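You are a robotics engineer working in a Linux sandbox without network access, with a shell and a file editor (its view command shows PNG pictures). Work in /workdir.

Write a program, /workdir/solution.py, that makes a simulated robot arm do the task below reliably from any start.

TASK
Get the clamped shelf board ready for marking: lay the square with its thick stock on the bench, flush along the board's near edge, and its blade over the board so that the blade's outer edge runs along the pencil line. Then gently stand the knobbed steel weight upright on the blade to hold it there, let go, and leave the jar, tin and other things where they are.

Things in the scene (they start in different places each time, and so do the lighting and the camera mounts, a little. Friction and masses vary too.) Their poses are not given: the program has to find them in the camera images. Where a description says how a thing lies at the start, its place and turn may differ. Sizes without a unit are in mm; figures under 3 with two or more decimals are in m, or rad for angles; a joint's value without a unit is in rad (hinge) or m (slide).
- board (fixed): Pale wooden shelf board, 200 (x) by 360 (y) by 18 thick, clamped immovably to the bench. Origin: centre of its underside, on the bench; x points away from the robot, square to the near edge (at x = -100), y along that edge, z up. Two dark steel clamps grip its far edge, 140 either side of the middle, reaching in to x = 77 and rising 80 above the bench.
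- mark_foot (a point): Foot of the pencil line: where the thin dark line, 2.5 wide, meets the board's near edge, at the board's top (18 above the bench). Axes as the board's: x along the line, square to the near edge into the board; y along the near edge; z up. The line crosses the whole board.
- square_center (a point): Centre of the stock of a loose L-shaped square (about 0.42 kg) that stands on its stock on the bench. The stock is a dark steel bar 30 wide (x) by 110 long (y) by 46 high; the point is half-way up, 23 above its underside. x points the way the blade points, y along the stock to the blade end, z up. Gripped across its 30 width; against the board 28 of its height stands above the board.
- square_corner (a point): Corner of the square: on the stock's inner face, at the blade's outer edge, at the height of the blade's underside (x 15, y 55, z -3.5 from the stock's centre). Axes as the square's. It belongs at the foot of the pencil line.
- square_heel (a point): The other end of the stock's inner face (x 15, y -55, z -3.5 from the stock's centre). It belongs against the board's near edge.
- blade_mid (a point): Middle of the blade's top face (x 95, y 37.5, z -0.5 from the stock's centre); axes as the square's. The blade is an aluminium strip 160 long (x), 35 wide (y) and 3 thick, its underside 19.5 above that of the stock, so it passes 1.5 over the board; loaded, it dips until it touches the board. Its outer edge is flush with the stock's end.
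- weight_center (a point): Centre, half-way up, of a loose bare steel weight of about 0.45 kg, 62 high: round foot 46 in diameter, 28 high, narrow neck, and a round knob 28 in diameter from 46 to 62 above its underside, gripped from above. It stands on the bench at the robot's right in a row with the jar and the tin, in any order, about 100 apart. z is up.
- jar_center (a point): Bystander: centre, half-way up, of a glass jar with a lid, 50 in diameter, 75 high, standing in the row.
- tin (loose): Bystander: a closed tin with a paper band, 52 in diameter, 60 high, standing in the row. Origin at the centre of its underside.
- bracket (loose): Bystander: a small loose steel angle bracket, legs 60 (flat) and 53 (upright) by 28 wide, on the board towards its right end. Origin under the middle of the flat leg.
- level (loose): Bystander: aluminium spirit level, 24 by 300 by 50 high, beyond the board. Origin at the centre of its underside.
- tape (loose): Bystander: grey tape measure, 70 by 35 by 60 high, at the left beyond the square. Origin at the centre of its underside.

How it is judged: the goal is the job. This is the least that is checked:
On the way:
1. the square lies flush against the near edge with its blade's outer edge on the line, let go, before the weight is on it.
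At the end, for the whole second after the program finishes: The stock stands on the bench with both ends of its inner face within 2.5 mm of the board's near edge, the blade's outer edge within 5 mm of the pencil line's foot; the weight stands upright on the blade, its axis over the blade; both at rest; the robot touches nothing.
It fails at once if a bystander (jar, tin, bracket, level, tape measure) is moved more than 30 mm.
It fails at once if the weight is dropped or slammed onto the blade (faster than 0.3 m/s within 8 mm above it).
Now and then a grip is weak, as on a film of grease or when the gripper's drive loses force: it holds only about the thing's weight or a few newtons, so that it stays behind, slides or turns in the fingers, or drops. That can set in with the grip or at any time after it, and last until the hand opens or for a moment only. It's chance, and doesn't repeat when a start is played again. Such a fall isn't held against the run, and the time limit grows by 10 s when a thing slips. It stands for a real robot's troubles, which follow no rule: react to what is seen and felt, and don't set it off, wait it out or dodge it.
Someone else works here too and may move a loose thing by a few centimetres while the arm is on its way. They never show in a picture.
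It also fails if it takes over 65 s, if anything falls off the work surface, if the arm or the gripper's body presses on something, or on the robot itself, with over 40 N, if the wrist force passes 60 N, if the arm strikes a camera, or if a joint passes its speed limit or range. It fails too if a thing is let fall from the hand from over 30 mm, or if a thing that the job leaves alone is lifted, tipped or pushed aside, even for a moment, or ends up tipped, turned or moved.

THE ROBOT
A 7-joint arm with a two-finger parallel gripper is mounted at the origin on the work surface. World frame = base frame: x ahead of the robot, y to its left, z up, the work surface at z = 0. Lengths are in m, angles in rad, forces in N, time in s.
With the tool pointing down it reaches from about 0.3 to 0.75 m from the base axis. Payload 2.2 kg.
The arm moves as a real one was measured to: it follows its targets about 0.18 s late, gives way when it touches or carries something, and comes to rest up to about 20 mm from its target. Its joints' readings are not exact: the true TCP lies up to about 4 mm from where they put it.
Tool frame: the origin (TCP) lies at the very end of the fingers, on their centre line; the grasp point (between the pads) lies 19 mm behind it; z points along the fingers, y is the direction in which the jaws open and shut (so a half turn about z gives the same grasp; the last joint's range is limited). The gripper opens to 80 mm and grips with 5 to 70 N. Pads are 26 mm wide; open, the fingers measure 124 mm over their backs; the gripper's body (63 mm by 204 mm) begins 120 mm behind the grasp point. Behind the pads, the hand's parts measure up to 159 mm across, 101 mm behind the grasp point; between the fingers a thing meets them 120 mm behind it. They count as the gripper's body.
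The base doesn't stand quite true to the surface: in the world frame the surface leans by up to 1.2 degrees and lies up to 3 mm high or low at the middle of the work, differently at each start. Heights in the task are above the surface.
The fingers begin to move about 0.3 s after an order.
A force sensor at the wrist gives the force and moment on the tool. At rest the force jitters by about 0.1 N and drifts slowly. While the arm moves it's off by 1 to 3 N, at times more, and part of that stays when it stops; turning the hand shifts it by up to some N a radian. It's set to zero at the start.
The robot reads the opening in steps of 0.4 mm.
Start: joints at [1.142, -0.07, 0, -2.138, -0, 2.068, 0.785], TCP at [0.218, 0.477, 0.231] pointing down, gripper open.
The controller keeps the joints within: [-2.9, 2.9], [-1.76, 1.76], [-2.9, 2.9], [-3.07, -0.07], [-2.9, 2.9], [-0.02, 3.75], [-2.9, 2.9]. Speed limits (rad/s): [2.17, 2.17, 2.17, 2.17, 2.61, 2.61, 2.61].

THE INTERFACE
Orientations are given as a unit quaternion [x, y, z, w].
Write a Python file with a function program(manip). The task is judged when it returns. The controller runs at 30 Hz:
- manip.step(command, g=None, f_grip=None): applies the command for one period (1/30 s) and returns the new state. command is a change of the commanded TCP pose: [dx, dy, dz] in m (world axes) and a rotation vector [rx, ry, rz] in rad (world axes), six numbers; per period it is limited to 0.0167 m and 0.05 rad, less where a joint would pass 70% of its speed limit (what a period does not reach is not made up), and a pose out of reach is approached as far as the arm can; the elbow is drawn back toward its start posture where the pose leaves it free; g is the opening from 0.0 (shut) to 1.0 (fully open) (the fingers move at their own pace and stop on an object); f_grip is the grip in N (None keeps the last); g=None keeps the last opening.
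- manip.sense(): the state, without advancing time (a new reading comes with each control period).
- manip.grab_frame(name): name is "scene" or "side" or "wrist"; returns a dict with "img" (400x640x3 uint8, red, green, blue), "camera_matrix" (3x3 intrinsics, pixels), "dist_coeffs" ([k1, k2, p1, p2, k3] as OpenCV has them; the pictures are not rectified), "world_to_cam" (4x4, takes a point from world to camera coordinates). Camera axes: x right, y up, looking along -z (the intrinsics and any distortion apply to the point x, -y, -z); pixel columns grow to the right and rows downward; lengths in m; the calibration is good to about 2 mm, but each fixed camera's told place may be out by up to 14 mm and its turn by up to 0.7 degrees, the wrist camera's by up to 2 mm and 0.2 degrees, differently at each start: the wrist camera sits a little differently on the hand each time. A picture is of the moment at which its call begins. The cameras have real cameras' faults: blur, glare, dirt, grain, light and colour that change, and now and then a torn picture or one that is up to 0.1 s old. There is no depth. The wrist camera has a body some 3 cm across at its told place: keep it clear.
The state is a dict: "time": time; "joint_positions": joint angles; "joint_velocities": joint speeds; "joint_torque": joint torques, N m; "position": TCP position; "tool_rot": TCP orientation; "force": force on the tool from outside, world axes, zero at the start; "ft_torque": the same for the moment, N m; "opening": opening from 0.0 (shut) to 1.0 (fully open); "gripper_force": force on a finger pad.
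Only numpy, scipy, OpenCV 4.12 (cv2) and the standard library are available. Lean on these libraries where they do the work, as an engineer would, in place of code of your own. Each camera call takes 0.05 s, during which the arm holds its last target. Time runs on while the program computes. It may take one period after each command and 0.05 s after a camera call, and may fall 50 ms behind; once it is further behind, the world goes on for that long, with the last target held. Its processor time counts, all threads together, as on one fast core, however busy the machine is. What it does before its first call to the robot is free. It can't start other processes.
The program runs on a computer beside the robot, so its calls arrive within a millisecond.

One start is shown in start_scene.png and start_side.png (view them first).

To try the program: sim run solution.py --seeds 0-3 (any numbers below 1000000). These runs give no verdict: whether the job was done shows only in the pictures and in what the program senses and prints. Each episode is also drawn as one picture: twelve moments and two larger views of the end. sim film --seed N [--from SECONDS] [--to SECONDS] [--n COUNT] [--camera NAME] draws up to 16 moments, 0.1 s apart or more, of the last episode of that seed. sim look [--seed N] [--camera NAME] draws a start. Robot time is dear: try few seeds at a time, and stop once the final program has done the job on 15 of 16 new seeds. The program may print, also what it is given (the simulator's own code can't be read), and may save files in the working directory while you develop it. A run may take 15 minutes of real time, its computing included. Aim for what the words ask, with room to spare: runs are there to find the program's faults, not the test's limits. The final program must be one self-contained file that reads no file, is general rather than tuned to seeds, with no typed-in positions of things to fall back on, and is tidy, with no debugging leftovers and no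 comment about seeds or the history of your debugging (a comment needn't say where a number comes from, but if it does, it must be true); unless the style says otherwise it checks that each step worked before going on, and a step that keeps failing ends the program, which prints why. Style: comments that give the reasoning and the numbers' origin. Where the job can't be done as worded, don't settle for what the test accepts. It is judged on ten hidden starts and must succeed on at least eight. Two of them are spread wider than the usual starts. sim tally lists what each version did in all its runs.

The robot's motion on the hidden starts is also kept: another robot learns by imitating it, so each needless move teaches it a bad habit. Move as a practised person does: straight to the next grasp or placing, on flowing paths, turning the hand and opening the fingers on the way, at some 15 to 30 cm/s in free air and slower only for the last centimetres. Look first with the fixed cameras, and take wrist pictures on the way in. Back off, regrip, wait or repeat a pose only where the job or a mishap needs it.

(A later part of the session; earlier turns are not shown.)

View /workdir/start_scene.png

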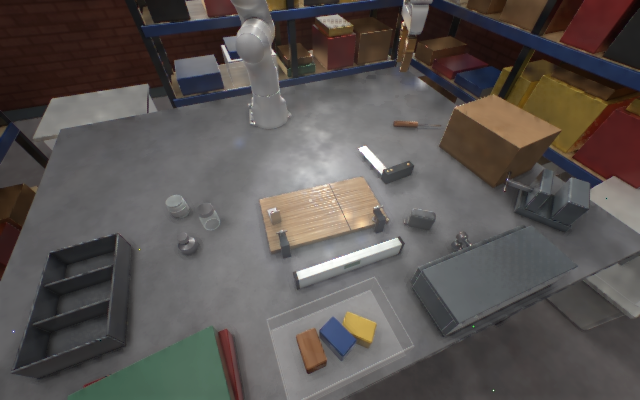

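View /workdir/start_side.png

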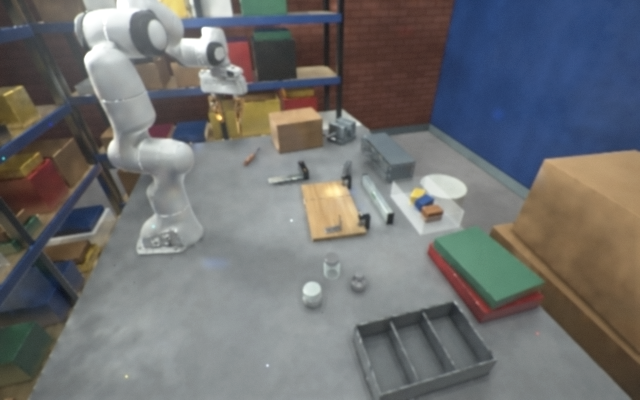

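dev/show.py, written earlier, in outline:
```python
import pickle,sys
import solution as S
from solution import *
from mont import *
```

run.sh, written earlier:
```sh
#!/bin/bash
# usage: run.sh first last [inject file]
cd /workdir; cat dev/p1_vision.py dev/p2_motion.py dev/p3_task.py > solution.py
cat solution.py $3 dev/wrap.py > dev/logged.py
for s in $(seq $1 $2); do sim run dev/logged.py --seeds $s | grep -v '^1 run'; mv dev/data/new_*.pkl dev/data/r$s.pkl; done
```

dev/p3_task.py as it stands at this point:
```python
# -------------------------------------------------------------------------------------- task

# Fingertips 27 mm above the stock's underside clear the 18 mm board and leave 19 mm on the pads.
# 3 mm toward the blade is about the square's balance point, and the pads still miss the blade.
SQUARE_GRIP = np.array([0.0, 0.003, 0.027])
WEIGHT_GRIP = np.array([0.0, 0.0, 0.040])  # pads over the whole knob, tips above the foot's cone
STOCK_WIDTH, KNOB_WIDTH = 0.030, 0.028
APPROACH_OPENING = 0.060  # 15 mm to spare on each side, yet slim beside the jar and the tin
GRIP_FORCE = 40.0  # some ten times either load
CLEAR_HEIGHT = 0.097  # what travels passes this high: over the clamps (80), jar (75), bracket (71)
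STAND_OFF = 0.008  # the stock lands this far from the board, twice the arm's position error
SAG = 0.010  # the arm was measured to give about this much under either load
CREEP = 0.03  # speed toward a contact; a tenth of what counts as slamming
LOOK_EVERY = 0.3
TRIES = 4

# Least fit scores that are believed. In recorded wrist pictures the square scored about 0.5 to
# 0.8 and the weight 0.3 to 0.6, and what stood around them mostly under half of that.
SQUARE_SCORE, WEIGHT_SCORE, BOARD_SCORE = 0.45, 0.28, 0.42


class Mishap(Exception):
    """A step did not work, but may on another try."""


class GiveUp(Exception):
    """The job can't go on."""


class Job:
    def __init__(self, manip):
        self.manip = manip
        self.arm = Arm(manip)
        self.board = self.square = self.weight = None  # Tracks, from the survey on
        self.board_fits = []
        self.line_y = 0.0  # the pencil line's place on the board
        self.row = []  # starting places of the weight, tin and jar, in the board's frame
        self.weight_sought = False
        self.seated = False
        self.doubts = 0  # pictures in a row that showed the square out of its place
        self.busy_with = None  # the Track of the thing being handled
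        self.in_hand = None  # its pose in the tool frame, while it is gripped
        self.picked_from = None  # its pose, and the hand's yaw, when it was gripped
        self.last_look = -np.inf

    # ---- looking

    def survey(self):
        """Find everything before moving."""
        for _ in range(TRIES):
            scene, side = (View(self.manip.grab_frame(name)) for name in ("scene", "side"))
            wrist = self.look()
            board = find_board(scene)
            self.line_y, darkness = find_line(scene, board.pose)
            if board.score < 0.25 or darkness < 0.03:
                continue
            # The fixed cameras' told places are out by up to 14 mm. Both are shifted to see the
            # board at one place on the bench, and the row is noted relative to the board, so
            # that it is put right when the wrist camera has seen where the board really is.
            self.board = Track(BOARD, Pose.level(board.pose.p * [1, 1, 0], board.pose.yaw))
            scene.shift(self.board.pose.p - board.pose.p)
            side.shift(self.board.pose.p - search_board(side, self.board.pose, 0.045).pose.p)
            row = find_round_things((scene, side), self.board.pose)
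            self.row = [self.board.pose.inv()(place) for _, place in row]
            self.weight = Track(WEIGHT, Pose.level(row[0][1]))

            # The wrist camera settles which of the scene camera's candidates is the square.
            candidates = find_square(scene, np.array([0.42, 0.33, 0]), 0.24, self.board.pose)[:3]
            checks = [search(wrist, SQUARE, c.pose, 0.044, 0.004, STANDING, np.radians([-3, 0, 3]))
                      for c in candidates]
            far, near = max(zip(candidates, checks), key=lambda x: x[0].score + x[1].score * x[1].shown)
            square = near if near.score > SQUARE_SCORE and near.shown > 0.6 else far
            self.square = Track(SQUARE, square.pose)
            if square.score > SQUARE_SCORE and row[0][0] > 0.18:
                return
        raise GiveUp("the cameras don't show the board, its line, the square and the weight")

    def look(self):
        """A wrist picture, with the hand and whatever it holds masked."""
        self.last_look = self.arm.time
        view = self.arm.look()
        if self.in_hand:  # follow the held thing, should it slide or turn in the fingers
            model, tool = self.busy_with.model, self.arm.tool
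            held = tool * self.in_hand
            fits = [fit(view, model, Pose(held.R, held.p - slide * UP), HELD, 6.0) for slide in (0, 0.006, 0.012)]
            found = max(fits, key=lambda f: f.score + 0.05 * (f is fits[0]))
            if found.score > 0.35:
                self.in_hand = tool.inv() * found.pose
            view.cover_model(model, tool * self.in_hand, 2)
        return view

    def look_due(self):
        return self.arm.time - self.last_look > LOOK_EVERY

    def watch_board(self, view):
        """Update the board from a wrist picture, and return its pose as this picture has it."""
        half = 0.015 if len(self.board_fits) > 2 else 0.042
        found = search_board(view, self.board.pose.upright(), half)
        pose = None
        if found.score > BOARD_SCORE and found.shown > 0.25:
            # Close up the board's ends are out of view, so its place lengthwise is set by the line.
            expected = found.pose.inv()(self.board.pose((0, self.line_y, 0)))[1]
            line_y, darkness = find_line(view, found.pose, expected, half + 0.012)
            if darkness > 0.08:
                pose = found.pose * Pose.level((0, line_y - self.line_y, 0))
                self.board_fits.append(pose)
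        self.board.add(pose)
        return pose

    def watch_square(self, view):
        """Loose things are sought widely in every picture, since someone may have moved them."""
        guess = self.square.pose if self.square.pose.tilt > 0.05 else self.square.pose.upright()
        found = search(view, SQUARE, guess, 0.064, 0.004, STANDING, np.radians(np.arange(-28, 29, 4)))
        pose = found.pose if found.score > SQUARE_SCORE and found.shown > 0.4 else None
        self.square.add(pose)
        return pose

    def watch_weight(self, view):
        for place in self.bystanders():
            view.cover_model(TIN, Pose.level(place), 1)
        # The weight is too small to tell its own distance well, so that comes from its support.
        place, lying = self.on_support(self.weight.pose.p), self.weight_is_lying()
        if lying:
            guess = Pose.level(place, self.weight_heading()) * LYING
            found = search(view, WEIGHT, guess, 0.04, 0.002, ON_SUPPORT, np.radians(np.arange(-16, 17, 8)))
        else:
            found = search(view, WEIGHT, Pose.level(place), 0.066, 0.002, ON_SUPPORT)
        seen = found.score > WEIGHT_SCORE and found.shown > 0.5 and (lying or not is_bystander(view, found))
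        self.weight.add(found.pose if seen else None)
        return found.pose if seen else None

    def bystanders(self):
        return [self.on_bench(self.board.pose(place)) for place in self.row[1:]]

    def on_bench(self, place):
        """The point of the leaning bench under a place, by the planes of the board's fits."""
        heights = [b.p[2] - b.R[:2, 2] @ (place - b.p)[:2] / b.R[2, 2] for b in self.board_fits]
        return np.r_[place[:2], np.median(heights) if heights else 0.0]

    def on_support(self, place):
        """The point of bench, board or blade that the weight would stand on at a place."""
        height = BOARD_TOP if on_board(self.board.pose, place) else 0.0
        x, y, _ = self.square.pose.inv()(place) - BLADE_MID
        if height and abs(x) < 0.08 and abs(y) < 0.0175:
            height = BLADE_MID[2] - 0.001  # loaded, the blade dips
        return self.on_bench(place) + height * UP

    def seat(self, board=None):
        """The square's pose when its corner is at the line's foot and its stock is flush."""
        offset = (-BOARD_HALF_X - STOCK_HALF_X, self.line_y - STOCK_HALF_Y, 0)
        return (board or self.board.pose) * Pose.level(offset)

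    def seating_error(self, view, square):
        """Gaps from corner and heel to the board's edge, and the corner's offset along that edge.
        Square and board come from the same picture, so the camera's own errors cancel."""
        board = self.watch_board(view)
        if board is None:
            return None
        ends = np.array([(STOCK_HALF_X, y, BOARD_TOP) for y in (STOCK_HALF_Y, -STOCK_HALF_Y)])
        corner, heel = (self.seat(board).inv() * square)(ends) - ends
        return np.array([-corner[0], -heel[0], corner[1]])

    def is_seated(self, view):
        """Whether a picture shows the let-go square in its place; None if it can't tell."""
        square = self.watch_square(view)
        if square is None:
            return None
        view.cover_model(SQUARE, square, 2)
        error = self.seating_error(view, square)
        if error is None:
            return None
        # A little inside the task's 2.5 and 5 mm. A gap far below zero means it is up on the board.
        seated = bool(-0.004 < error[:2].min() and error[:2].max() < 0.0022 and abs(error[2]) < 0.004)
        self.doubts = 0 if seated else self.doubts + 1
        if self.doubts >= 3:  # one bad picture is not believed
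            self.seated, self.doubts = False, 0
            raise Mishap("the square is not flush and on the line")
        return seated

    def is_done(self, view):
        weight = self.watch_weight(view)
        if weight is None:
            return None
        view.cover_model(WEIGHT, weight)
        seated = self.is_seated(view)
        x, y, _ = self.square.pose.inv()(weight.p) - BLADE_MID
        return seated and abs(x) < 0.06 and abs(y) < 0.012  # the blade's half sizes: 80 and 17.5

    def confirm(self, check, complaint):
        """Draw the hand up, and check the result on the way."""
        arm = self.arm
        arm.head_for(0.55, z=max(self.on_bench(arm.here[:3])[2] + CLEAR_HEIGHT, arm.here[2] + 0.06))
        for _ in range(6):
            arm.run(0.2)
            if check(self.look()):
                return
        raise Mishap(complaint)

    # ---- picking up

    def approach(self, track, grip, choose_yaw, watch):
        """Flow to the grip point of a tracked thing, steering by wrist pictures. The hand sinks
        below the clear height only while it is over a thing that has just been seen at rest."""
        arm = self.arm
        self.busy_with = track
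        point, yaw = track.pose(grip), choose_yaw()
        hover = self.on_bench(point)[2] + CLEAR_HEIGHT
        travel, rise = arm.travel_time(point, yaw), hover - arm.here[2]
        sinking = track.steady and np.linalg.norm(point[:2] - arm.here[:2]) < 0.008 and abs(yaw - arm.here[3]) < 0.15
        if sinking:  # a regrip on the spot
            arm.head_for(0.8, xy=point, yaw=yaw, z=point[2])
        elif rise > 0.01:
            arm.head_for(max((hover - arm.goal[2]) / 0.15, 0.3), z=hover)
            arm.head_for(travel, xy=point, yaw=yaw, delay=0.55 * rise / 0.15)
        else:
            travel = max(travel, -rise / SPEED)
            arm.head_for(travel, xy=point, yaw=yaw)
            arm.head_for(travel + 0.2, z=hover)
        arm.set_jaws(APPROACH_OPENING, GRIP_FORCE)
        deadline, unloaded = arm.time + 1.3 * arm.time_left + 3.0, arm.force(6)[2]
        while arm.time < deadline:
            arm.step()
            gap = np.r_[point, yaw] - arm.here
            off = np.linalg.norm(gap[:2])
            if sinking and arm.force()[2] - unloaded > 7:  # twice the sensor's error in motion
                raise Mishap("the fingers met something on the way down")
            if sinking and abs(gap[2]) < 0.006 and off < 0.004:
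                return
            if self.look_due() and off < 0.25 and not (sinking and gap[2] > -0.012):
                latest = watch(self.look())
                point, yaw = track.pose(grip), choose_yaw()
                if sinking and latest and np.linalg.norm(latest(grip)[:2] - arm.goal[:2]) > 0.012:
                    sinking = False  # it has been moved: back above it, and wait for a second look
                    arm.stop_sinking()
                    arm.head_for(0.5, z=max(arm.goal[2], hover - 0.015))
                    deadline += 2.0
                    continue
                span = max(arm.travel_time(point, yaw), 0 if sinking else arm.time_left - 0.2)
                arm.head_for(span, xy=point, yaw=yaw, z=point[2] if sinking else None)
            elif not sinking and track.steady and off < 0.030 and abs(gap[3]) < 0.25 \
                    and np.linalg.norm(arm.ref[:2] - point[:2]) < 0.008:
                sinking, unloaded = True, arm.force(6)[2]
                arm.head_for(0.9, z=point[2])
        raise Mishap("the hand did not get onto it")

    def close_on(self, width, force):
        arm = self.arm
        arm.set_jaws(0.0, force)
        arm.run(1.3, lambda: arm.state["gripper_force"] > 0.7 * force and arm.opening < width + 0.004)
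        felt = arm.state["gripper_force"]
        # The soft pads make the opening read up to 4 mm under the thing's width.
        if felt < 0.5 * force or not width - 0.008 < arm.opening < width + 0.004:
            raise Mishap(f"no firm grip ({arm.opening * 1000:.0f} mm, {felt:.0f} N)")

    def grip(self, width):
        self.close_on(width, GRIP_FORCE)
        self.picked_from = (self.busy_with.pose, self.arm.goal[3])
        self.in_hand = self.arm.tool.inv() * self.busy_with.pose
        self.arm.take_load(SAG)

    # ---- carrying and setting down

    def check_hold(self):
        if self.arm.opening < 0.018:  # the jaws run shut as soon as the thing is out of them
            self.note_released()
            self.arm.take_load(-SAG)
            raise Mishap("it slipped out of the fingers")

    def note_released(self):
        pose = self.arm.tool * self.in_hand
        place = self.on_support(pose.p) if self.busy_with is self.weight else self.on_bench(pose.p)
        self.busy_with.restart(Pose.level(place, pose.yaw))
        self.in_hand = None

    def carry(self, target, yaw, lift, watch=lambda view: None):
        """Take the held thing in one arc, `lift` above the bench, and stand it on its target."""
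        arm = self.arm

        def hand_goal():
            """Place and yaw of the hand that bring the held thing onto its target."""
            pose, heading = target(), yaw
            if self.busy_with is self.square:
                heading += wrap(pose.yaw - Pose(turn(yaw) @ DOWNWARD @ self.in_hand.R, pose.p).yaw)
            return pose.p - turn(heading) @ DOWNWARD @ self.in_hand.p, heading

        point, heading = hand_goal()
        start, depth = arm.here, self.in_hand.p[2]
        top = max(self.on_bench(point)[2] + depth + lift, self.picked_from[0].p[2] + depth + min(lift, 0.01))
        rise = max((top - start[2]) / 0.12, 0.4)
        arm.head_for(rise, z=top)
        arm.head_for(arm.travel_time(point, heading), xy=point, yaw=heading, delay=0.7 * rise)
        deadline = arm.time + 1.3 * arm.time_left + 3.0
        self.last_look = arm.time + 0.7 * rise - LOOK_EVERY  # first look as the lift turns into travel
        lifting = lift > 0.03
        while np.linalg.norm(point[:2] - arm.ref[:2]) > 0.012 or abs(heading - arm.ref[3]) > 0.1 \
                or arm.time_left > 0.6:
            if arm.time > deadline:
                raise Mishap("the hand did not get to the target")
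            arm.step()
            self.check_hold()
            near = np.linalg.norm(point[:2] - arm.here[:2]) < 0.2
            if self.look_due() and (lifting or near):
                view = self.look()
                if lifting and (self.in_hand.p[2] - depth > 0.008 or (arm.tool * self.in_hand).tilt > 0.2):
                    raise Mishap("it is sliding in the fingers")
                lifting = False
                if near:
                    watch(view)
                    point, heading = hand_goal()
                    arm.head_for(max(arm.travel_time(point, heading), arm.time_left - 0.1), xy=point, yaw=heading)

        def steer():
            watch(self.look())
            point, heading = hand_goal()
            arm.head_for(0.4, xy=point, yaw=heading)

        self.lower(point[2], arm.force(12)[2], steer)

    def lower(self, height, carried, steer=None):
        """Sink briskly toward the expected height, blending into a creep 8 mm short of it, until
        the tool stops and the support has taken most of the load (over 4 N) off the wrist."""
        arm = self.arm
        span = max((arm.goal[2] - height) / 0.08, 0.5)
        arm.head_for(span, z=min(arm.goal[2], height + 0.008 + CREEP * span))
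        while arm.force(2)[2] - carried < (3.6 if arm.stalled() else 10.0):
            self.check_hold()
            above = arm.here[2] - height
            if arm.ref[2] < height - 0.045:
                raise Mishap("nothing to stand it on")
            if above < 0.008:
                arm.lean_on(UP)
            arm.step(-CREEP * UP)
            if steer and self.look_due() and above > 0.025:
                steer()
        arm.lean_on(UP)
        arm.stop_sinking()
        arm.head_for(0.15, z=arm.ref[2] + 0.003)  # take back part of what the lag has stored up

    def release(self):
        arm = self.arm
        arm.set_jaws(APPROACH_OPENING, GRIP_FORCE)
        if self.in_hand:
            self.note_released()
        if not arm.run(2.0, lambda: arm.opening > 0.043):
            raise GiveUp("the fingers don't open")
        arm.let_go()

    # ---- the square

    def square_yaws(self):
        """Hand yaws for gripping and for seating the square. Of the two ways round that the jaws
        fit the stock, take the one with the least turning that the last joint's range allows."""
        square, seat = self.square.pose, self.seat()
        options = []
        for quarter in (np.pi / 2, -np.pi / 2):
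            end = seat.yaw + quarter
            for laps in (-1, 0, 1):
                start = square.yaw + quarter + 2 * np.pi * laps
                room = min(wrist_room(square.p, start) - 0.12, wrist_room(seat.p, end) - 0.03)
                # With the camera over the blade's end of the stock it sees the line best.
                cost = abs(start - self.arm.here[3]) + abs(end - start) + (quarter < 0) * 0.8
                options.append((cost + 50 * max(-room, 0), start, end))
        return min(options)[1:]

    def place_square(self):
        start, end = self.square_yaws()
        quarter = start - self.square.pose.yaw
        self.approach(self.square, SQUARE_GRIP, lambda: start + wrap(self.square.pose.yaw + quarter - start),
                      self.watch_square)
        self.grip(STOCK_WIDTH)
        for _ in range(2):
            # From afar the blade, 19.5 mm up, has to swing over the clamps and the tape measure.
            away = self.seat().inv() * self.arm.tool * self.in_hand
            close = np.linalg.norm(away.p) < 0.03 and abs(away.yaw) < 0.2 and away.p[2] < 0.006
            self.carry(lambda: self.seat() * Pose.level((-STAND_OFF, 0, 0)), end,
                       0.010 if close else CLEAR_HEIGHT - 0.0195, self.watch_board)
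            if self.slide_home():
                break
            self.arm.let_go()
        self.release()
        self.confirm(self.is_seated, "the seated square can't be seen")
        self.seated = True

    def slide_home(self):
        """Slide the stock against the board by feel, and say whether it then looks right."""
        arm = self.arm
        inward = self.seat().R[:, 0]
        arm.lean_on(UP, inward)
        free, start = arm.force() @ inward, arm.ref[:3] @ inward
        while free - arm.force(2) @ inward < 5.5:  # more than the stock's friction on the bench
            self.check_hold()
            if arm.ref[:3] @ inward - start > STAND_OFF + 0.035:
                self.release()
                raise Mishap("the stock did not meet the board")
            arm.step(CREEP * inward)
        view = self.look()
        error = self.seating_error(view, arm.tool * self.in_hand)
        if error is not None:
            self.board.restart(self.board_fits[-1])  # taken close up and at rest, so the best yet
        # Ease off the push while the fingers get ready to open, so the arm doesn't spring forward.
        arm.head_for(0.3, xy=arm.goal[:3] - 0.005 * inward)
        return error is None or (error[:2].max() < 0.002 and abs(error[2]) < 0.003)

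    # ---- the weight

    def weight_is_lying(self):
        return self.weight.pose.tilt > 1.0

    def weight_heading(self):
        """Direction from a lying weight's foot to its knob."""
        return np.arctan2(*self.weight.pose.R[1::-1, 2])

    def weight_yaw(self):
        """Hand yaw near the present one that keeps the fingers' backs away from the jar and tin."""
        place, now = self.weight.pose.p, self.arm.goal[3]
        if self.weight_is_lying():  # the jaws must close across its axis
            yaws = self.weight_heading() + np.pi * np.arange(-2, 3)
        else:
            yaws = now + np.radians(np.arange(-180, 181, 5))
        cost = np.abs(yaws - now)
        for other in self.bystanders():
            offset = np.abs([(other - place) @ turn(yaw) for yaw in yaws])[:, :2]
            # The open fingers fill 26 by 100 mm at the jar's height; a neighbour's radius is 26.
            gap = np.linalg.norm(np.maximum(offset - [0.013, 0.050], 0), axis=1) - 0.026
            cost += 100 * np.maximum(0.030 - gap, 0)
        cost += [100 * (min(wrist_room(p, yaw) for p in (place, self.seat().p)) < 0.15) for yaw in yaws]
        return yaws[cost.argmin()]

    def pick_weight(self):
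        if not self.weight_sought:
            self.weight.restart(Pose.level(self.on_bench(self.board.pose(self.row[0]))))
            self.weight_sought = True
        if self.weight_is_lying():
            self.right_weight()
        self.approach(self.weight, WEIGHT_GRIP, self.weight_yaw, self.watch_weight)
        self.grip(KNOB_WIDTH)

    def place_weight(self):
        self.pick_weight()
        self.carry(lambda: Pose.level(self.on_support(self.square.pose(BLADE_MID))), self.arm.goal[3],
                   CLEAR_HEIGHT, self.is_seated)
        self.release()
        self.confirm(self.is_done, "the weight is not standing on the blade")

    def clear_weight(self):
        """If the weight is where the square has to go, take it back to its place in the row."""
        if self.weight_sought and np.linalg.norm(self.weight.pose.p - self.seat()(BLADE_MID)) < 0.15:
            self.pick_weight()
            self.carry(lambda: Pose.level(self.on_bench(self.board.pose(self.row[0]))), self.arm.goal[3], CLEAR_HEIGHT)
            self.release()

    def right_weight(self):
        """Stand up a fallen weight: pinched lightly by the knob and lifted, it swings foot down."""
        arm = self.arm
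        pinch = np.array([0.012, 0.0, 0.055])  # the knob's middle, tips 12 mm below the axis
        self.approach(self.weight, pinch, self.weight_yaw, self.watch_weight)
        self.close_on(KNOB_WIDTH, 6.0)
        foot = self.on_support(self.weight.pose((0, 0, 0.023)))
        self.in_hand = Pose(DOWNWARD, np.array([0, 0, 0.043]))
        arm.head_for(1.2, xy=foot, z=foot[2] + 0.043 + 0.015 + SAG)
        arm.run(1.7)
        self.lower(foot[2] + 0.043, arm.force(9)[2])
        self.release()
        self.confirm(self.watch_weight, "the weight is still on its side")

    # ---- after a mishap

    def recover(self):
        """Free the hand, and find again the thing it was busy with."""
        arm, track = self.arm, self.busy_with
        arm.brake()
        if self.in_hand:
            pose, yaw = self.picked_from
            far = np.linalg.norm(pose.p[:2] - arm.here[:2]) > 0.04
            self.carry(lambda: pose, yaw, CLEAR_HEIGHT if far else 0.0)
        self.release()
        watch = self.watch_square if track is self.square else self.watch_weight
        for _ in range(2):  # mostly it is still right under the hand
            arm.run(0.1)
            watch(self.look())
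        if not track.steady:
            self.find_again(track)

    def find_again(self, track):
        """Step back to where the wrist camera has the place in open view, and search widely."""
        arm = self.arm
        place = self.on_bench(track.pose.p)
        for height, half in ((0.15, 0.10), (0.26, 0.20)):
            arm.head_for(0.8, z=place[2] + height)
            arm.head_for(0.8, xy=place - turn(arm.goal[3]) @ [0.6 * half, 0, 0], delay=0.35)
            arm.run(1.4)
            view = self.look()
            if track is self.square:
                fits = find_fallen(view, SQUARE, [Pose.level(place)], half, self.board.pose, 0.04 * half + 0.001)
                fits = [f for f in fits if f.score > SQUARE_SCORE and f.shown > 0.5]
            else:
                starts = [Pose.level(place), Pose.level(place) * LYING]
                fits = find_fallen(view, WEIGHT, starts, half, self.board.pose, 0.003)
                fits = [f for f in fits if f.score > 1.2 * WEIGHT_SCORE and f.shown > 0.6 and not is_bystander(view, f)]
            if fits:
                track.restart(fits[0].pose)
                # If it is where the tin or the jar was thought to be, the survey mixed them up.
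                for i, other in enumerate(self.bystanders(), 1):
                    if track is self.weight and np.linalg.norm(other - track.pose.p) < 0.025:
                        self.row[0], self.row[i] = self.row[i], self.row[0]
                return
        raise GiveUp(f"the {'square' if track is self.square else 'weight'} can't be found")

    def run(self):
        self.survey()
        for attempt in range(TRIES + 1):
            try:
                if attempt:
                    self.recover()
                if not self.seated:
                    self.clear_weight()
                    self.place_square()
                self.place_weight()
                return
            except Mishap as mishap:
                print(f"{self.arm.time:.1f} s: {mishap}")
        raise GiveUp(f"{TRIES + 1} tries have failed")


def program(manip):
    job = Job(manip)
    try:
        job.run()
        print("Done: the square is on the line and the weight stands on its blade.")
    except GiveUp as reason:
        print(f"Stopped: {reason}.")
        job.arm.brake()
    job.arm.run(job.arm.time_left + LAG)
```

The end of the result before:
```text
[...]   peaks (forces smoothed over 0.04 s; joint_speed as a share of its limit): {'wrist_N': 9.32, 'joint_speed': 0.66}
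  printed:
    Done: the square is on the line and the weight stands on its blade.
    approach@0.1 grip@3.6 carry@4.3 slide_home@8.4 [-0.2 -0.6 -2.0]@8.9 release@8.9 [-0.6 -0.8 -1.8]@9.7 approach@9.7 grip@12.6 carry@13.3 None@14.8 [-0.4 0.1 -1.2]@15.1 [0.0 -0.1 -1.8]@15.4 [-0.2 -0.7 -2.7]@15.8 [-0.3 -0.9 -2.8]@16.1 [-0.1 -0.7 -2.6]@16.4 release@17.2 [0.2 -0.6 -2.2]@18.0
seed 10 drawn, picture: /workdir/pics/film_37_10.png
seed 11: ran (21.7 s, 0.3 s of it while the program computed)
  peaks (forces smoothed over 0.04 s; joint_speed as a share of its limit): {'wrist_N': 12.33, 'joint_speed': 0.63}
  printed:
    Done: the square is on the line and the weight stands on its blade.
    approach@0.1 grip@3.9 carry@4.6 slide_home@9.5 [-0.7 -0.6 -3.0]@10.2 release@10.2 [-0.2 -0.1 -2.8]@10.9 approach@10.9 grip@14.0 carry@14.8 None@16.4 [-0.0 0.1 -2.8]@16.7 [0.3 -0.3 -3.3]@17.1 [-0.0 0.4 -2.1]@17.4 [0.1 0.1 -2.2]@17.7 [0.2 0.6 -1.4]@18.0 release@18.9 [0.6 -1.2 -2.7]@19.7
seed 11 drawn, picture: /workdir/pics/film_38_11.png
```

```bash
cd /workdir/dev; cat > ends.py <<'E'
from show import *
ims=[]
for s in sys.argv[1:]:
    L=load(s);i=max(k for k,f in enumerate(L['frames']) if f[0]=='wrist');v=View(L['frames'][i][2])
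    x=[f for f in L['fits'] if f[1]=='SQUARE'][-1];P=Pose(x[3],x[4])
    X,Y=np.meshgrid(np.arange(-.03,.23,.0005),np.arange(.08,-.07,-.0005))
    uv=v.project(P(np.c_[X.ravel(),Y.ravel(),np.full(X.size,.020)])).reshape(*X.shape,2)
    im=cv2.normalize(sample(L['frames'][i][2]['img'],uv[...,0],uv[...,1]),None,0,255,cv2.NORM_MINMAX)
    cv2.putText(im,s,(5,20),0,.7,(255,0,0),2);ims.append(im)
mont(ims,min(4,len(ims)),'a.png')
E
python3 ends.py 0 6 7 8 9 10 11 4; python3 show.py 11 fits | sed -n 8,60p
```

View /workdir/dev/a.png

```text
5 1.12 [235.1 467.6 220.1] SQUARE s [421.9 371.6  -4.9] [   0.3   -0.1 -137.8] 0.80 0.94
6 1.43 [262.6 453.1 204.1] SQUARE s [421.2 371.6  -4.8] [   0.3    0.2 -137.7] 0.83 1.00
7 1.75 [298.2 435.  183.8] SQUARE s [419.6 369.4  -6.4] [   0.2   -1.  -138.2] 0.68 1.00
8 2.07 [336.6 414.2 161.9] SQUARE s [418.8 369.4  -8.1] [   0.2   -0.4 -137.8] 0.80 1.00
9 2.38 [372.  392.  138.1] SQUARE s [418.4 369.7  -7.6] [   0.3   -0.  -137.9] 0.82 1.00
10 2.70 [400.  376.7 119.2] SQUARE s [417.4 369.9  -9.1] [   0.1   -0.3 -137.7] 0.77 1.00
11 3.02 [417.5 369.4 103.2] SQUARE s [417.3 369.9  -8.9] [   0.3   -0.3 -137.8] 0.77 1.00
12 3.33 [423.8 368.7  77. ] SQUARE s [416.7 370.3  -9.6] [   0.    -0.5 -137.7] 0.77 1.00
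13 3.65 [420.8 369.5  39.9] SQUARE s [416.5 370.6  -9.6] [   0.1   -0.5 -137.7] 0.74 1.00
14 5.10 [420.  370.2  50.1] SQUARE h [ -2.7  -1.4 -26. ] [  0.7  -0.5 -89.8] 0.72 0.82
14 5.10 [420.  370.2  50.1] SQUARE h [ -3.   -1.5 -26.4] [  0.5  -0.6 -89.8] 0.72 0.82
14 5.10 [420.  370.2  50.1] SQUARE h [ -3.2  -1.7 -26.6] [  0.3  -0.8 -89.7] 0.65 0.82
15 6.22 [425.6 279.3 105.5] SQUARE h [ -2.3  -1.3 -24.5] [  0.7  -0.4 -89.6] 0.52 0.82
15 6.22 [425.6 279.3 105.5] SQUARE h [ -2.4  -1.4 -24.9] [  0.7  -0.5 -89.6] 0.52 0.82
15 6.22 [425.6 279.3 105.5] SQUARE h [ -2.7  -0.4 -32.6] [  1.3   0.2 -89.5] 0.47 0.83
15 6.22 [425.6 279.3 105.5] BOARD s [570.2  23.4  -7.6] [-0.7 -0.1 -7.4] 0.67 0.56
16 6.53 [427.2 230.4 104.6] SQUARE h [ -2.2  -1.4 -24.6] [  1.   -0.3 -89.6] 0.63 0.82
16 6.53 [427.2 230.4 104.6] SQUARE h [ -2.3  -1.4 -24.9] [  0.9  -0.4 -89.6] 0.62 0.82
16 6.53 [427.2 230.4 104.6] SQUARE h [ -2.5  -1.6 -26.4] [  0.8  -1.  -89.5] 0.49 0.82
16 6.53 [427.2 230.4 104.6] BOARD s [570.3  24.1  -1.6] [-0.5 -0.5 -7.4] 0.70 0.52
17 6.85 [434.8 184.8 103. ] SQUARE h [ -2.1  -1.3 -24.8] [  1.   -0.3 -89.7] 0.65 0.82
17 6.85 [434.8 184.8 103. ] SQUARE h [ -2.2  -1.4 -25. ] [  0.9  -0.4 -89.7] 0.66 0.82
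17 6.85 [434.8 184.8 103. ] SQUARE h [ -2.3  -1.4 -25.1] [  0.8  -0.5 -89.6] 0.62 0.82
17 6.85 [434.8 184.8 103. ] BOARD s [570.1  23.5  -2.7] [-0.8 -0.6 -7.2] 0.78 0.86
18 7.17 [441.2 143.9 104.5] SQUARE h [ -2.4  -1.4 -25.3] [  0.8  -0.2 -89.6] 0.68 0.82
18 7.17 [441.2 143.9 104.5] SQUARE h [ -2.6  -1.5 -25.6] [  0.6  -0.3 -89.6] 0.68 0.82
18 7.17 [441.2 143.9 104.5] SQUARE h [ -2.6  -1.5 -25.7] [  0.6  -0.4 -89.6] 0.65 0.82
18 7.17 [441.2 143.9 104.5] BOARD s [570.   23.1  -2.8] [-0.7 -0.3 -7.1] 0.78 0.63
19 7.48 [447.1 111.6 103.4] SQUARE h [ -2.7  -1.4 -25.6] [  0.5  -0.2 -89.6] 0.69 0.82
19 7.48 [447.1 111.6 103.4] SQUARE h [ -2.8  -1.5 -25.9] [  0.3  -0.3 -89.6] 0.70 0.82
19 7.48 [447.1 111.6 103.4] SQUARE h [ -2.9  -1.5 -26.1] [  0.3  -0.4 -89.6] 0.67 0.82
19 7.48 [447.1 111.6 103.4] BOARD s [569.6  22.9  -2.8] [-0.7 -0.1 -7.1] 0.78 0.52
20 7.80 [451.3  91.9 101.5] SQUARE h [ -2.3  -1.3 -25.2] [  0.8   0.  -89.7] 0.70 0.82
20 7.80 [451.3  91.9 101.5] SQUARE h [ -2.4  -1.4 -25.5] [  0.7  -0.1 -89.7] 0.70 0.82
20 7.80 [451.3  91.9 101.5] SQUARE h [ -2.4  -2.1 -25.3] [  0.7  -0.9 -89.6] 0.57 0.82
20 7.80 [451.3  91.9 101.5] BOARD s [569.5  22.9  -3.4] [-0.7 -0.3 -7.1] 0.80 0.48
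21 8.12 [449.   84.6  87.7] SQUARE h [ -2.5  -1.4 -25.4] [  0.7  -0.2 -89.7] 0.70 0.82
21 8.12 [449.   84.6  87.7] SQUARE h [ -2.6  -1.4 -25.7] [  0.6  -0.3 -89.6] 0.70 0.82
21 8.12 [449.   84.6  87.7] SQUARE h [ -2.6  -1.8 -28. ] [  0.9  -1.1 -89.6] 0.52 0.83
21 8.12 [449.   84.6  87.7] BOARD s [569.4  23.2  -3.8] [-0.6 -0.4 -7.1] 0.77 0.48
22 8.43 [450.9  85.1  62.2] SQUARE h [ -2.8  -1.7 -25.9] [  0.4  -0.5 -89.5] 0.70 0.82
22 8.43 [450.9  85.1  62.2] SQUARE h [ -2.9  -1.8 -26.2] [  0.3  -0.6 -89.5] 0.70 0.82
22 8.43 [450.9  85.1  62.2] SQUARE h [ -3.1  -2.  -26.4] [  0.1  -0.8 -89.5] 0.66 0.82
22 8.43 [450.9  85.1  62.2] BOARD s [568.8  23.5  -2.9] [-0.7 -0.1 -7.1] 0.77 0.48
23 10.15 [459.8  84.6  18.2] SQUARE h [ -3.4  -1.1 -25. ] [ -0.7   0.1 -89.7] 0.65 0.82
23 10.15 [459.8  84.6  18.2] SQUARE h [ -3.4  -1.1 -25.2] [ -0.8   0.  -89.7] 0.63 0.83
23 10.15 [459.8  84.6  18.2] SQUARE h [ -3.1  -1.6 -29.5] [  0.2  -1.1 -89.9] 0.49 0.81
23 10.15 [459.8  84.6  18.2] BOARD s [568.8  24.3  -3.9] [-0.7 -0.3 -7.1] 0.80 0.54
24 10.90 [465.5  86.8  18.9] SQUARE s [460.3  81.3  -6.9] [-0.3 -0.5 -7.2] 0.66 0.99
24 10.90 [465.5  86.8  18.9] BOARD s [568.8  24.2  -3.9] [-0.7 -0.1 -7.1] 0.83 0.52
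25 12.05 [473.9 -25.   96.6] WEIGHT s [ 508.4 -227.     0.3] [ 0. -0.  0.] 0.24 0.46
26 12.37 [ 491.  -108.    99.3] WEIGHT s [ 516.3 -262.4   -0.9] [ 0.  -0.1 -0. ] 0.36 0.83
26 12.37 [ 491.  -108.    99.3] TIN s [ 505.8 -259.4   -1.7] [ 0.1 -0.1 -0. ] 0.23 0.81
```

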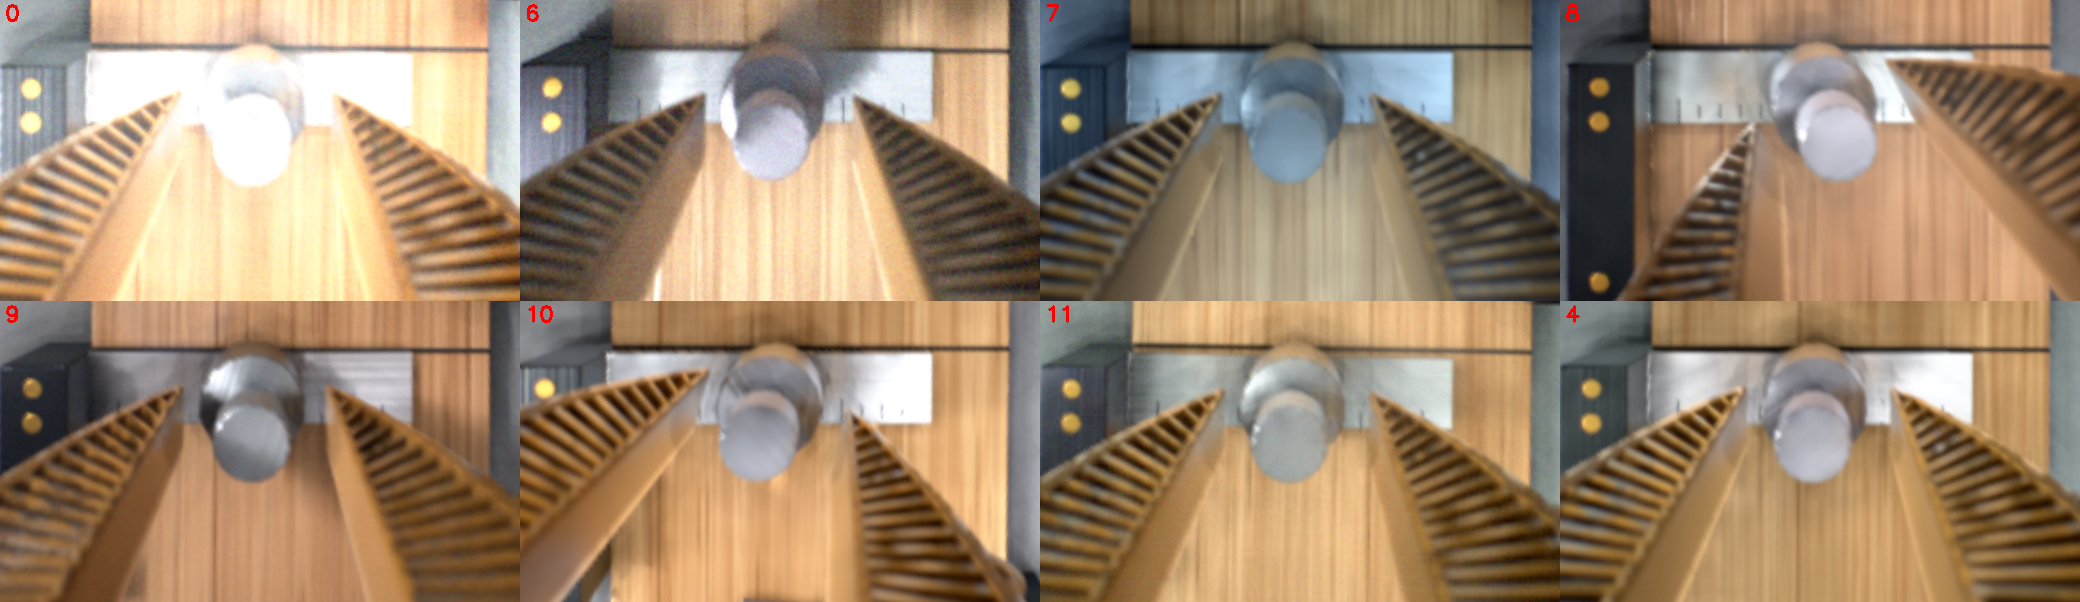

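```bash
cd /workdir/dev; python3 - <<'E'
s=open('p3_task.py').read()
a=s.index("            # Close up the board's ends");b=s.index("        self.board.add(pose)")
s=s[:a]+'''            # Close up the board's ends may be out of view, and the carried blade may hide the line.
            # Either fixes the board lengthwise, once a picture with both has tied them together.
            ends = [(x, y, BOARD_TOP) for y in (-BOARD_HALF_Y, BOARD_HALF_Y) for x in np.linspace(-0.09, 0.07, 9)]
            end_shown = view.is_free(view.project(found.pose(ends))).sum() >= 5
            expected = found.pose.inv()(self.board.pose((0, self.line_y, 0)))[1]
            line_y, darkness = find_line(view, found.pose, expected, half + 0.012)
            if darkness > 0.08:
                if end_shown:
                    self.line_readings.append(line_y)
                    self.line_y = np.median(self.line_readings[-5:])
                pose = found.pose * Pose.level((0, line_y - self.line_y, 0))
            elif end_shown and self.line_readings:
                pose = found.pose
        if pose:
            self.board_fits.append(pose)
'''+s[b:]
s=s.replace("        self.row = []  #","        self.line_readings = []\n        self.row = []  #")
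open('p3_task.py','w').write(s)
s=open('wrap.py').read()
s=s.replace("_se=Job","""_wb=Job.watch_board
def _b(s,v):
    p=_wb(s,v); _L.setdefault('foot',[]).append((s.arm.time,None if p is None else p((-.1,s.line_y,.018)),s.line_y,len(s.line_readings),s.arm.tool.p)); return p
Job.watch_board=_b
_se=Job""")
open('wrap.py','w').write(s)
E
cat >> show.py <<'E'
  if mode=='foot':
    for t,p,ly,n,tp in L['foot']: print('%.1f'%t,None if p is None else p*1e3,'%.1f'%(ly*1e3),n,tp*1e3)
E
./run.sh 12 17; for s in 12 13 14; do python3 show.py $s foot | head -12; echo; done
```

```text
seed 12: ran (20.1 s, 0.58 s of it while the program computed)
  peaks (forces smoothed over 0.04 s; joint_speed as a share of its limit): {'wrist_N': 11.43, 'joint_speed': 0.36}
  printed:
    Done: the square is on the line and the weight stands on its blade.
    approach@0.1 grip@3.5 carry@4.2 slide_home@8.3 [0.1 -0.3 -0.6]@9.1 release@9.1 [-0.3 -0.3 0.2]@9.8 approach@9.8 grip@12.7 carry@13.4 [-0.1 0.5 1.0]@14.8 [-0.1 0.1 0.4]@15.2 [0.4 0.2 0.1]@15.5 [0.3 0.2 0.3]@15.8 [0.5 0.5 0.5]@16.1 [0.5 0.7 0.3]@16.4 release@17.4 [1.4 1.6 0.2]@18.1
seed 12 drawn, picture: /workdir/pics/film_39_12.png
seed 13: ran (19.91 s, 0.23 s of it while the program computed)
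  peaks (forces smoothed over 0.04 s; joint_speed as a share of its limit): {'wrist_N': 9.65, 'joint_speed': 0.65}; upsets: ['square was moved 32 mm at 1.1 s']
  printed:
    Done: the square is on the line and the weight stands on its blade.
    approach@0.1 grip@2.9 carry@3.6 slide_home@7.3 [-0.1 -0.4 -0.4]@8.0 release@8.0 [-0.2 -0.4 -0.2]@8.7 approach@8.7 grip@12.0 carry@12.7 [-0.1 0.8 1.9]@14.6 [0.4 0.7 0.2]@14.9 [-0.0 0.3 0.1]@15.2 [0.1 0.0 -0.4]@15.5 [0.1 -0.1 -0.6]@15.8 [0.1 -0.4 -0.9]@16.1 release@17.2 [0.4 -0.4 -0.9]@17.9
seed 13 drawn, picture: /workdir/pics/film_40_13.png
seed 14: ran (20.35 s, 0.45 s of it while the program computed)
  peaks (forces smoothed over 0.04 s; joint_speed as a share of its limit): {'wrist_N': 11.36, 'joint_speed': 0.65}
  printed:
    Done: the square is on the line and the weight stands on its blade.
    approach@0.1 grip@3.1 carry@3.8 slide_home@7.8 [-0.6 -1.0 -1.2]@8.6 release@8.6 [-0.4 -0.2 -1.1]@9.3 approach@9.3 grip@12.7 carry@13.4 [-1.3 -0.4 0.3]@15.3 [-0.0 -0.0 -1.3]@15.6 [-0.9 -0.5 -0.9]@15.9 [-0.1 -0.5 -1.6]@16.2 [0.1 -0.1 -1.5]@16.6 [0.2 -0.2 -1.8]@16.9 release@17.6 [1.0 0.7 -1.5]@18.4
seed 14 drawn, picture: /workdir/pics/film_41_14.png
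seed 15: ran (22.42 s, 0.54 s of it while the program computed)
  peaks (forces smoothed over 0.04 s; joint_speed as a share of its limit): {'wrist_N': 13.46, 'joint_speed': 0.44}
  printed:
    Done: the square is on the line and the weight stands on its blade.
    approach@0.1 grip@3.1 carry@3.8 slide_home@10.0 [-0.7 -0.1 -0.2]@10.6 release@10.6 [-0.6 -0.1 -0.4]@11.4 approach@11.4 grip@14.4 carry@15.1 [-0.6 -0.4 36.3]@16.9 [0.8 0.4 -1.3]@17.5 [0.7 0.7 -0.8]@17.8 [0.7 0.6 -0.8]@18.1 [0.9 0.8 -1.0]@18.4 [0.8 0.7 -1.0]@18.8 release@19.7 [1.7 1.0 -2.1]@20.4
seed 15 drawn, picture: /workdir/pics/film_42_15.png
seed 16: ran (21.06 s, 0.64 s of it while the program computed)
  peaks (forces smoothed over 0.04 s; joint_speed as a share of its limit): {'wrist_N': 8.62, 'joint_speed': 0.31}; upsets: ['square was moved 20 mm at 1.5 s']
  printed:
    Done: the square is on the line and the weight stands on its blade.
    approach@0.1 grip@3.5 carry@4.2 slide_home@9.0 [-0.1 -0.3 0.6]@9.7 release@9.7 [-0.1 -0.2 0.7]@10.4 approach@10.4 grip@13.5 carry@14.2 [-0.7 0.3 2.3]@15.8 [0.7 2.2 2.9]@16.1 [0.7 0.9 1.4]@16.4 [1.0 0.9 0.6]@16.7 [0.9 0.6 0.4]@17.0 [0.6 0.6 1.1]@17.4 release@18.3 [1.1 0.5 0.8]@19.1
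seed 16 drawn, picture: /workdir/pics/film_43_16.png
seed 17: ran (21.22 s, 0.71 s of it while the program computed)
  peaks (forces smoothed over 0.04 s; joint_speed as a share of its limit): {'wrist_N': 11.05, 'joint_speed': 0.61}
  printed:
    Done: the square is on the line and the weight stands on its blade.
    approach@0.1 grip@3.3 carry@4.0 slide_home@8.0 [-0.6 -0.8 -0.7]@8.9 release@8.9 [0.1 -0.0 -0.5]@9.7 approach@9.7 grip@13.2 carry@13.9 [0.4 0.5 0.5]@15.9 [0.0 0.5 0.1]@16.3 [0.7 1.5 0.3]@16.6 [0.8 0.4 -1.3]@16.9 [1.0 0.4 -1.2]@17.2 [1.0 0.3 -1.2]@17.5 release@18.5 [0.9 0.0 -1.2]@19.2
seed 17 drawn, picture: /workdir/pics/film_44_17.png
5.8 None 10.4 0 [491.8  84.8 105.9]
6.1 [528.3 -69.8  20.3] 9.8 1 [490.5   2.7 104.1]
6.4 [526.8 -70.2  20. ] 9.8 1 [490.6 -64.2 104.9]
6.8 None 9.8 1 [ 498.3 -110.4  102. ]
7.1 [525.8 -69.5  20.1] 9.8 1 [ 498.7 -120.    85.9]
7.4 None 9.8 1 [ 502.4 -117.6   62.8]
9.1 [526.2 -68.4  18.6] 9.8 1 [ 507.3 -117.8   25.6]
9.8 [525.9 -68.4  18.9] 9.8 1 [ 514.5 -120.6   27.8]
14.8 [522.4 -71.6  18.6] 9.8 2 [ 562.9 -279.5  135.7]
15.2 [523.9 -71.6  19.1] 9.8 2 [ 577.2 -192.4  141.9]
15.5 [525.7 -71.8  20.1] 9.9 3 [ 590.4 -127.   138.2]
15.8 [526.4 -72.2  20.9] 10.1 4 [598.5 -92.3 138. ]

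4.9 None 103.5 0 [424.7 136.5 100.5]
5.3 [511.5  -4.4  12.9] 103.5 0 [441.5  53.9 105.8]
5.6 None 103.5 0 [452.6 -10.9 106.6]
5.9 None 103.5 0 [479.  -48.8 102.2]
6.2 [506.9  -3.5  16. ] 102.9 1 [484.  -54.   84.1]
6.5 [507.   -2.5  14.6] 103.1 2 [486.1 -55.5  61.2]
8.0 [507.2  -2.4  15.2] 102.9 3 [488.2 -54.4  23.6]
8.7 [506.8  -2.6  16. ] 102.8 4 [496.4 -55.2  27.6]
14.6 [503.5  -7.   15.7] 102.8 4 [ 575.3 -219.7  135.7]
14.9 [505.7  -5.3  16.4] 102.9 5 [ 575.5 -134.3  132.6]
15.2 [506.8  -5.2  16.6] 103.0 6 [579.1 -70.  132.4]
15.5 [507.6  -5.5  16.7] 102.8 7 [579.9 -30.8 132.4]

5.1 [441.9 113.1  16.7] 50.9 1 [461.3 259.4  98.2]
5.4 [440.6 113.3  16.6] 50.9 2 [439.  181.5 106.2]
5.8 [439.4 113.4  16.1] 50.9 3 [426.1 107.5 102.8]
6.1 [438.5 113.7  14.1] 51.0 4 [420.3  61.9 102.5]
6.4 [438.5 114.1  13.1] 50.9 5 [416.   58.4  91.3]
6.7 [438.4 114.4  13.5] 50.9 6 [418.6  59.6  68.1]
8.6 [438.4 115.2  13.1] 50.9 6 [429.3  62.5  22.4]
9.3 [437.8 115.   15.1] 50.9 6 [440.5  63.9  24.4]
15.3 [434.9 112.1  14.7] 50.9 6 [472.6 -85.5 135.5]
15.6 [436.8 113.   14.5] 51.2 7 [484.1 -10.3 134.6]
15.9 [438.3 112.7  15.4] 51.2 8 [504.4  51.2 133.1]
16.2 [439.1 112.7  15.5] 51.5 9 [516.6  95.  129.8]
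```

```bash
cd /workdir/dev; python3 show.py 12 steps 16.9 18.4 2; python3 show.py 12 fits | grep -E "SQUARE s|BOARD" | tail -n 8; python3 show.py 15 fits | grep -E "SQUARE s|BOARD" | tail -n 16;python3 show.py 12 fits | grep BOARD | sed -n 3,10p; python3 ends.py 12 13 14 15
```

View /workdir/dev/a.png

```text
16.92 [604.  -95.   70.7] e [-0.3 -0.7  8.3] [-0.  0. -0.] trim [ 4.3 -3.1  9.5] F [ 0.6 -0.9 -3.3] o 23.9 40
16.98 [604.  -95.   68.9] e [-0.2 -0.8  8.4] [-0.1 -0.  -0. ] trim [ 4.3 -2.9  9.5] F [ 0.  -1.  -3.6] o 23.9 40
17.05 [604.1 -95.   67.1] e [-0.2 -0.7  8.6] [-0.1 -0.   0. ] trim [ 4.3 -2.7  9.5] F [ 0.9 -1.6 -3.4] o 23.9 40
17.12 [604.1 -94.8  65.2] e [-0.2 -0.6  8.7] [-0.1 -0.   0. ] trim [ 4.4 -2.6  9.5] F [ 0.3 -0.9 -3.7] o 23.9 40
17.18 [604.  -94.6  63.3] e [-0.2 -0.4  8.8] [-0.1 -0.   0.1] trim [ 4.4 -2.5  9.5] F [ 0.7 -0.3 -4. ] o 23.9 40
17.25 [604.1 -94.5  61.3] e [-0.2 -0.2  8.9] [-0.1 -0.   0.1] trim [ 4.5 -2.6  9.5] F [ 0.3 -0.7 -3. ] o 23.9 40
17.32 [604.7 -94.7  60.9] e [ 0.5 -0.5 10.4] [-0.2 -0.1  0.1] trim [ 4.4 -2.5  9.5] F [ 0.2 -0.7 -0.7] o 23.9 40
17.38 [604.9 -94.8  60.9] e [ 0.6 -0.5 11. ] [-0.2 -0.2  0.1] trim [ 4.  -2.3  9.5] F [-0.5 -0.6  0.7] o 23.9 40
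17.45 [604.9 -94.8  60.8] e [ 0.6 -0.5  9.1] [-0.3 -0.2  0.1] trim [ 3.9 -2.2  9.5] F [-0.8 -0.8  1.3] o 23.9 40
17.52 [605.  -94.8  60.8] e [ 0.7 -0.6  8.4] [-0.3 -0.2  0.1] trim [ 3.7 -2.1  9.5] F [-0.6 -0.8  1.4] o 23.9 40
17.58 [605.  -94.8  60.8] e [ 0.7 -0.6  8.4] [-0.3 -0.2  0.1] trim [ 3.5 -2.   9.5] F [-0.5 -0.8  1.7] o 23.9 40
17.65 [605.  -94.8  60.8] e [ 0.7 -0.6  8.4] [-0.4 -0.2  0.2] trim [ 3.4 -1.8  9.5] F [-0.9 -0.7  2.1] o 23.9 40
17.72 [605.1 -94.8  60.9] e [ 0.9 -0.6  8.4] [-0.4 -0.2  0.2] trim [ 3.2 -1.7  9.5] F [-0.4 -1.2  0.2] o 27.4 0
17.78 [605.7 -94.9  61. ] e [ 1.4 -0.6  8.5] [-0.4 -0.3  0.2] trim [ 2.9 -1.6  9.5] F [-0.1 -1.   0.2] o 33.1 0
17.85 [606.1 -94.9  61.1] e [ 1.8 -0.7  8.6] [-0.5 -0.3  0.2] trim [ 2.3 -1.4  9.5] F [ 0.1 -1.1 -0.1] o 39.8 0
17.92 [606.3 -94.9  61.1] e [ 2.  -0.7  8.7] [-0.5 -0.4  0.2] trim [ 1.7 -1.3  9.5] F [ 0.3 -0.9  0.3] o 46.1 0
17.98 [606.3 -94.9  61.1] e [ 2.1 -0.7 -2.5] [-0.5 -0.4  0.2] trim [ 1.3 -1.1  0.8] F [ 0.3 -0.8  0.4] o 52.8 0
18.05 [606.3 -94.9  61. ] e [ 2.  -0.7 -9. ] [-0.5 -0.4  0.2] trim [ 0.9 -1.   0.9] F [ 0.1 -0.9  0.1] o 58.0 0
18.12 [606.3 -95.   61.1] e [  2.   -0.8 -18.1] [-0.6 -0.4  0.2] trim [ 0.5 -0.8  0.9] F [ 0.2 -1.1 -0.3] o 59.5 0
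18.23 [607.5 -95.6  64.1] e [  3.3  -1.4 -25.7] [-0.6 -0.7  0.2] trim [-0.3 -0.4  0.9] F [ 0.9 -0.9  0.1] o 59.8 0
18.30 [609.1 -96.1  68. ] e [  4.8  -1.9 -32.5] [-0.7 -1.   0.2] trim [-1.7  0.1  1. ] F [ 1.9 -0.5 -0.9] o 60.2 0
18.37 [609.4 -96.5  73.7] e [  5.1  -2.3 -36.4] [-0.8 -1.1  0.2] trim [-3.3  0.8  1.1] F [ 1.3 -0.4 -1.3] o 60.2 0
29 15.80 [598.5 -92.3 138. ] SQUARE s [ 506.9 -125.6    0.4] [-0.2 -0.8 -4.6] 0.75 0.90
29 15.80 [598.5 -92.3 138. ] BOARD s [625.2 -90.8   3. ] [-0.7  0.  -4.7] 0.77 0.60
30 16.12 [599.  -94.9 120.5] SQUARE s [ 506.7 -125.1    0.5] [-0.1 -0.6 -4.7] 0.76 0.89
30 16.12 [599.  -94.9 120.5] BOARD s [625.3 -90.4   2.7] [-0.7 -0.1 -4.7] 0.74 0.60
31 16.43 [602.5 -95.2  94.7] SQUARE s [ 506.6 -124.7    0.8] [-0.  -0.3 -4.7] 0.74 0.87
31 16.43 [602.5 -95.2  94.7] BOARD s [625.3 -90.    2.7] [-0.8 -0.1 -4.7] 0.74 0.56
32 18.12 [606.3 -95.   61.1] SQUARE s [ 505.6 -124.7   -0.4] [-0.2  0.5 -4.7] 0.69 0.68
32 18.12 [606.3 -95.   61.1] BOARD s [625.5 -89.5   2.4] [-0.8 -0.2 -4.6] 0.71 0.53
21 11.39 [485.7 -26.9  20.3] BOARD s [602.8  12.7  -3.9] [ 0.7 -0.8 -6.9] 0.65 0.50
29 16.86 [ 485.6 -176.9  131.7] SQUARE s [483.2   5.5  -4.7] [ 0.   0.3 -7.5] 0.62 0.47
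29 16.86 [ 485.6 -176.9  131.7] BOARD s [599.3   9.7  -1. ] [ 0.2  0.1 -7.4] 0.45 0.31
30 17.18 [ 518.2 -101.6  137.7] SQUARE s [481.4 -30.2  -3.8] [ 0.2  0.  -8.2] 0.58 0.31
31 17.49 [555.3 -30.  133.4] SQUARE s [482.  -31.8  -4.3] [ 0.2 -0.4 -7. ] 0.56 0.81
31 17.49 [555.3 -30.  133.4] BOARD s [603.6  10.1  -2.1] [ 0.5  0.1 -7.2] 0.83 0.50
32 17.81 [576.1  20.3 131. ] SQUARE s [482.8 -31.9  -4.3] [ 0.2 -0.1 -7.2] 0.75 0.99
32 17.81 [576.1  20.3 131. ] BOARD s [604.7  10.1  -2.3] [ 0.4 -0.1 -7.2] 0.81 0.59
33 18.12 [580.3  -2.6 131.4] SQUARE s [482.2 -32.   -3.9] [ 0.3 -0.1 -7.1] 0.72 0.91
33 18.12 [580.3  -2.6 131.4] BOARD s [604.   10.1  -2.1] [ 0.3 -0.1 -7.1] 0.82 0.54
34 18.44 [578.4  -8.3 114.2] SQUARE s [482.  -31.8  -3.9] [ 0.3 -0.  -7.1] 0.67 0.92
34 18.44 [578.4  -8.3 114.2] BOARD s [604.   10.1  -2.5] [ 0.5  0.  -7.2] 0.83 0.54
35 18.76 [579.6  -6.7  88.5] SQUARE s [482.1 -31.5  -4.2] [ 0.5 -0.2 -7.1] 0.68 0.89
35 18.76 [579.6  -6.7  88.5] BOARD s [604.   10.3  -2.4] [ 0.6 -0.  -7.1] 0.82 0.53
36 20.44 [581.1  -8.   55.5] SQUARE s [481.6 -31.5  -5.1] [ 0.5 -0.2 -6.9] 0.64 0.73
36 20.44 [581.1  -8.   55.5] BOARD s [604.1  10.7  -3.4] [ 0.3  0.2 -7.2] 0.82 0.41
11 5.80 [491.8  84.8 105.9] BOARD s [ 626.7 -115.3    5.4] [-0.1  0.  -3.9] 0.73 0.16
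12 6.12 [490.5   2.7 104.1] BOARD s [627.4 -87.7   3.2] [-0.8 -0.5 -4.5] 0.67 0.44
13 6.43 [490.6 -64.2 104.9] BOARD s [625.8 -88.2   2.8] [-0.9 -0.4 -4.6] 0.66 0.56
14 6.75 [ 498.3 -110.4  102. ] BOARD s [625.2 -89.5   1. ] [-0.8 -0.8 -4.5] 0.66 0.44
15 7.07 [ 498.7 -120.    85.9] BOARD s [624.8 -86.3   2.4] [-0.8 -0.1 -4.6] 0.64 0.43
16 7.38 [ 502.4 -117.6   62.8] BOARD s [625.2 -88.4   1.2] [-0.7 -0.7 -4.4] 0.66 0.40
17 9.07 [ 507.3 -117.8   25.6] BOARD s [625.3 -86.4   1.7] [-0.9 -0.6 -4.6] 0.72 0.48
18 9.82 [ 514.5 -120.6   27.8] BOARD s [624.9 -86.1   1.8] [-0.9 -0.4 -4.6] 0.81 0.47
```

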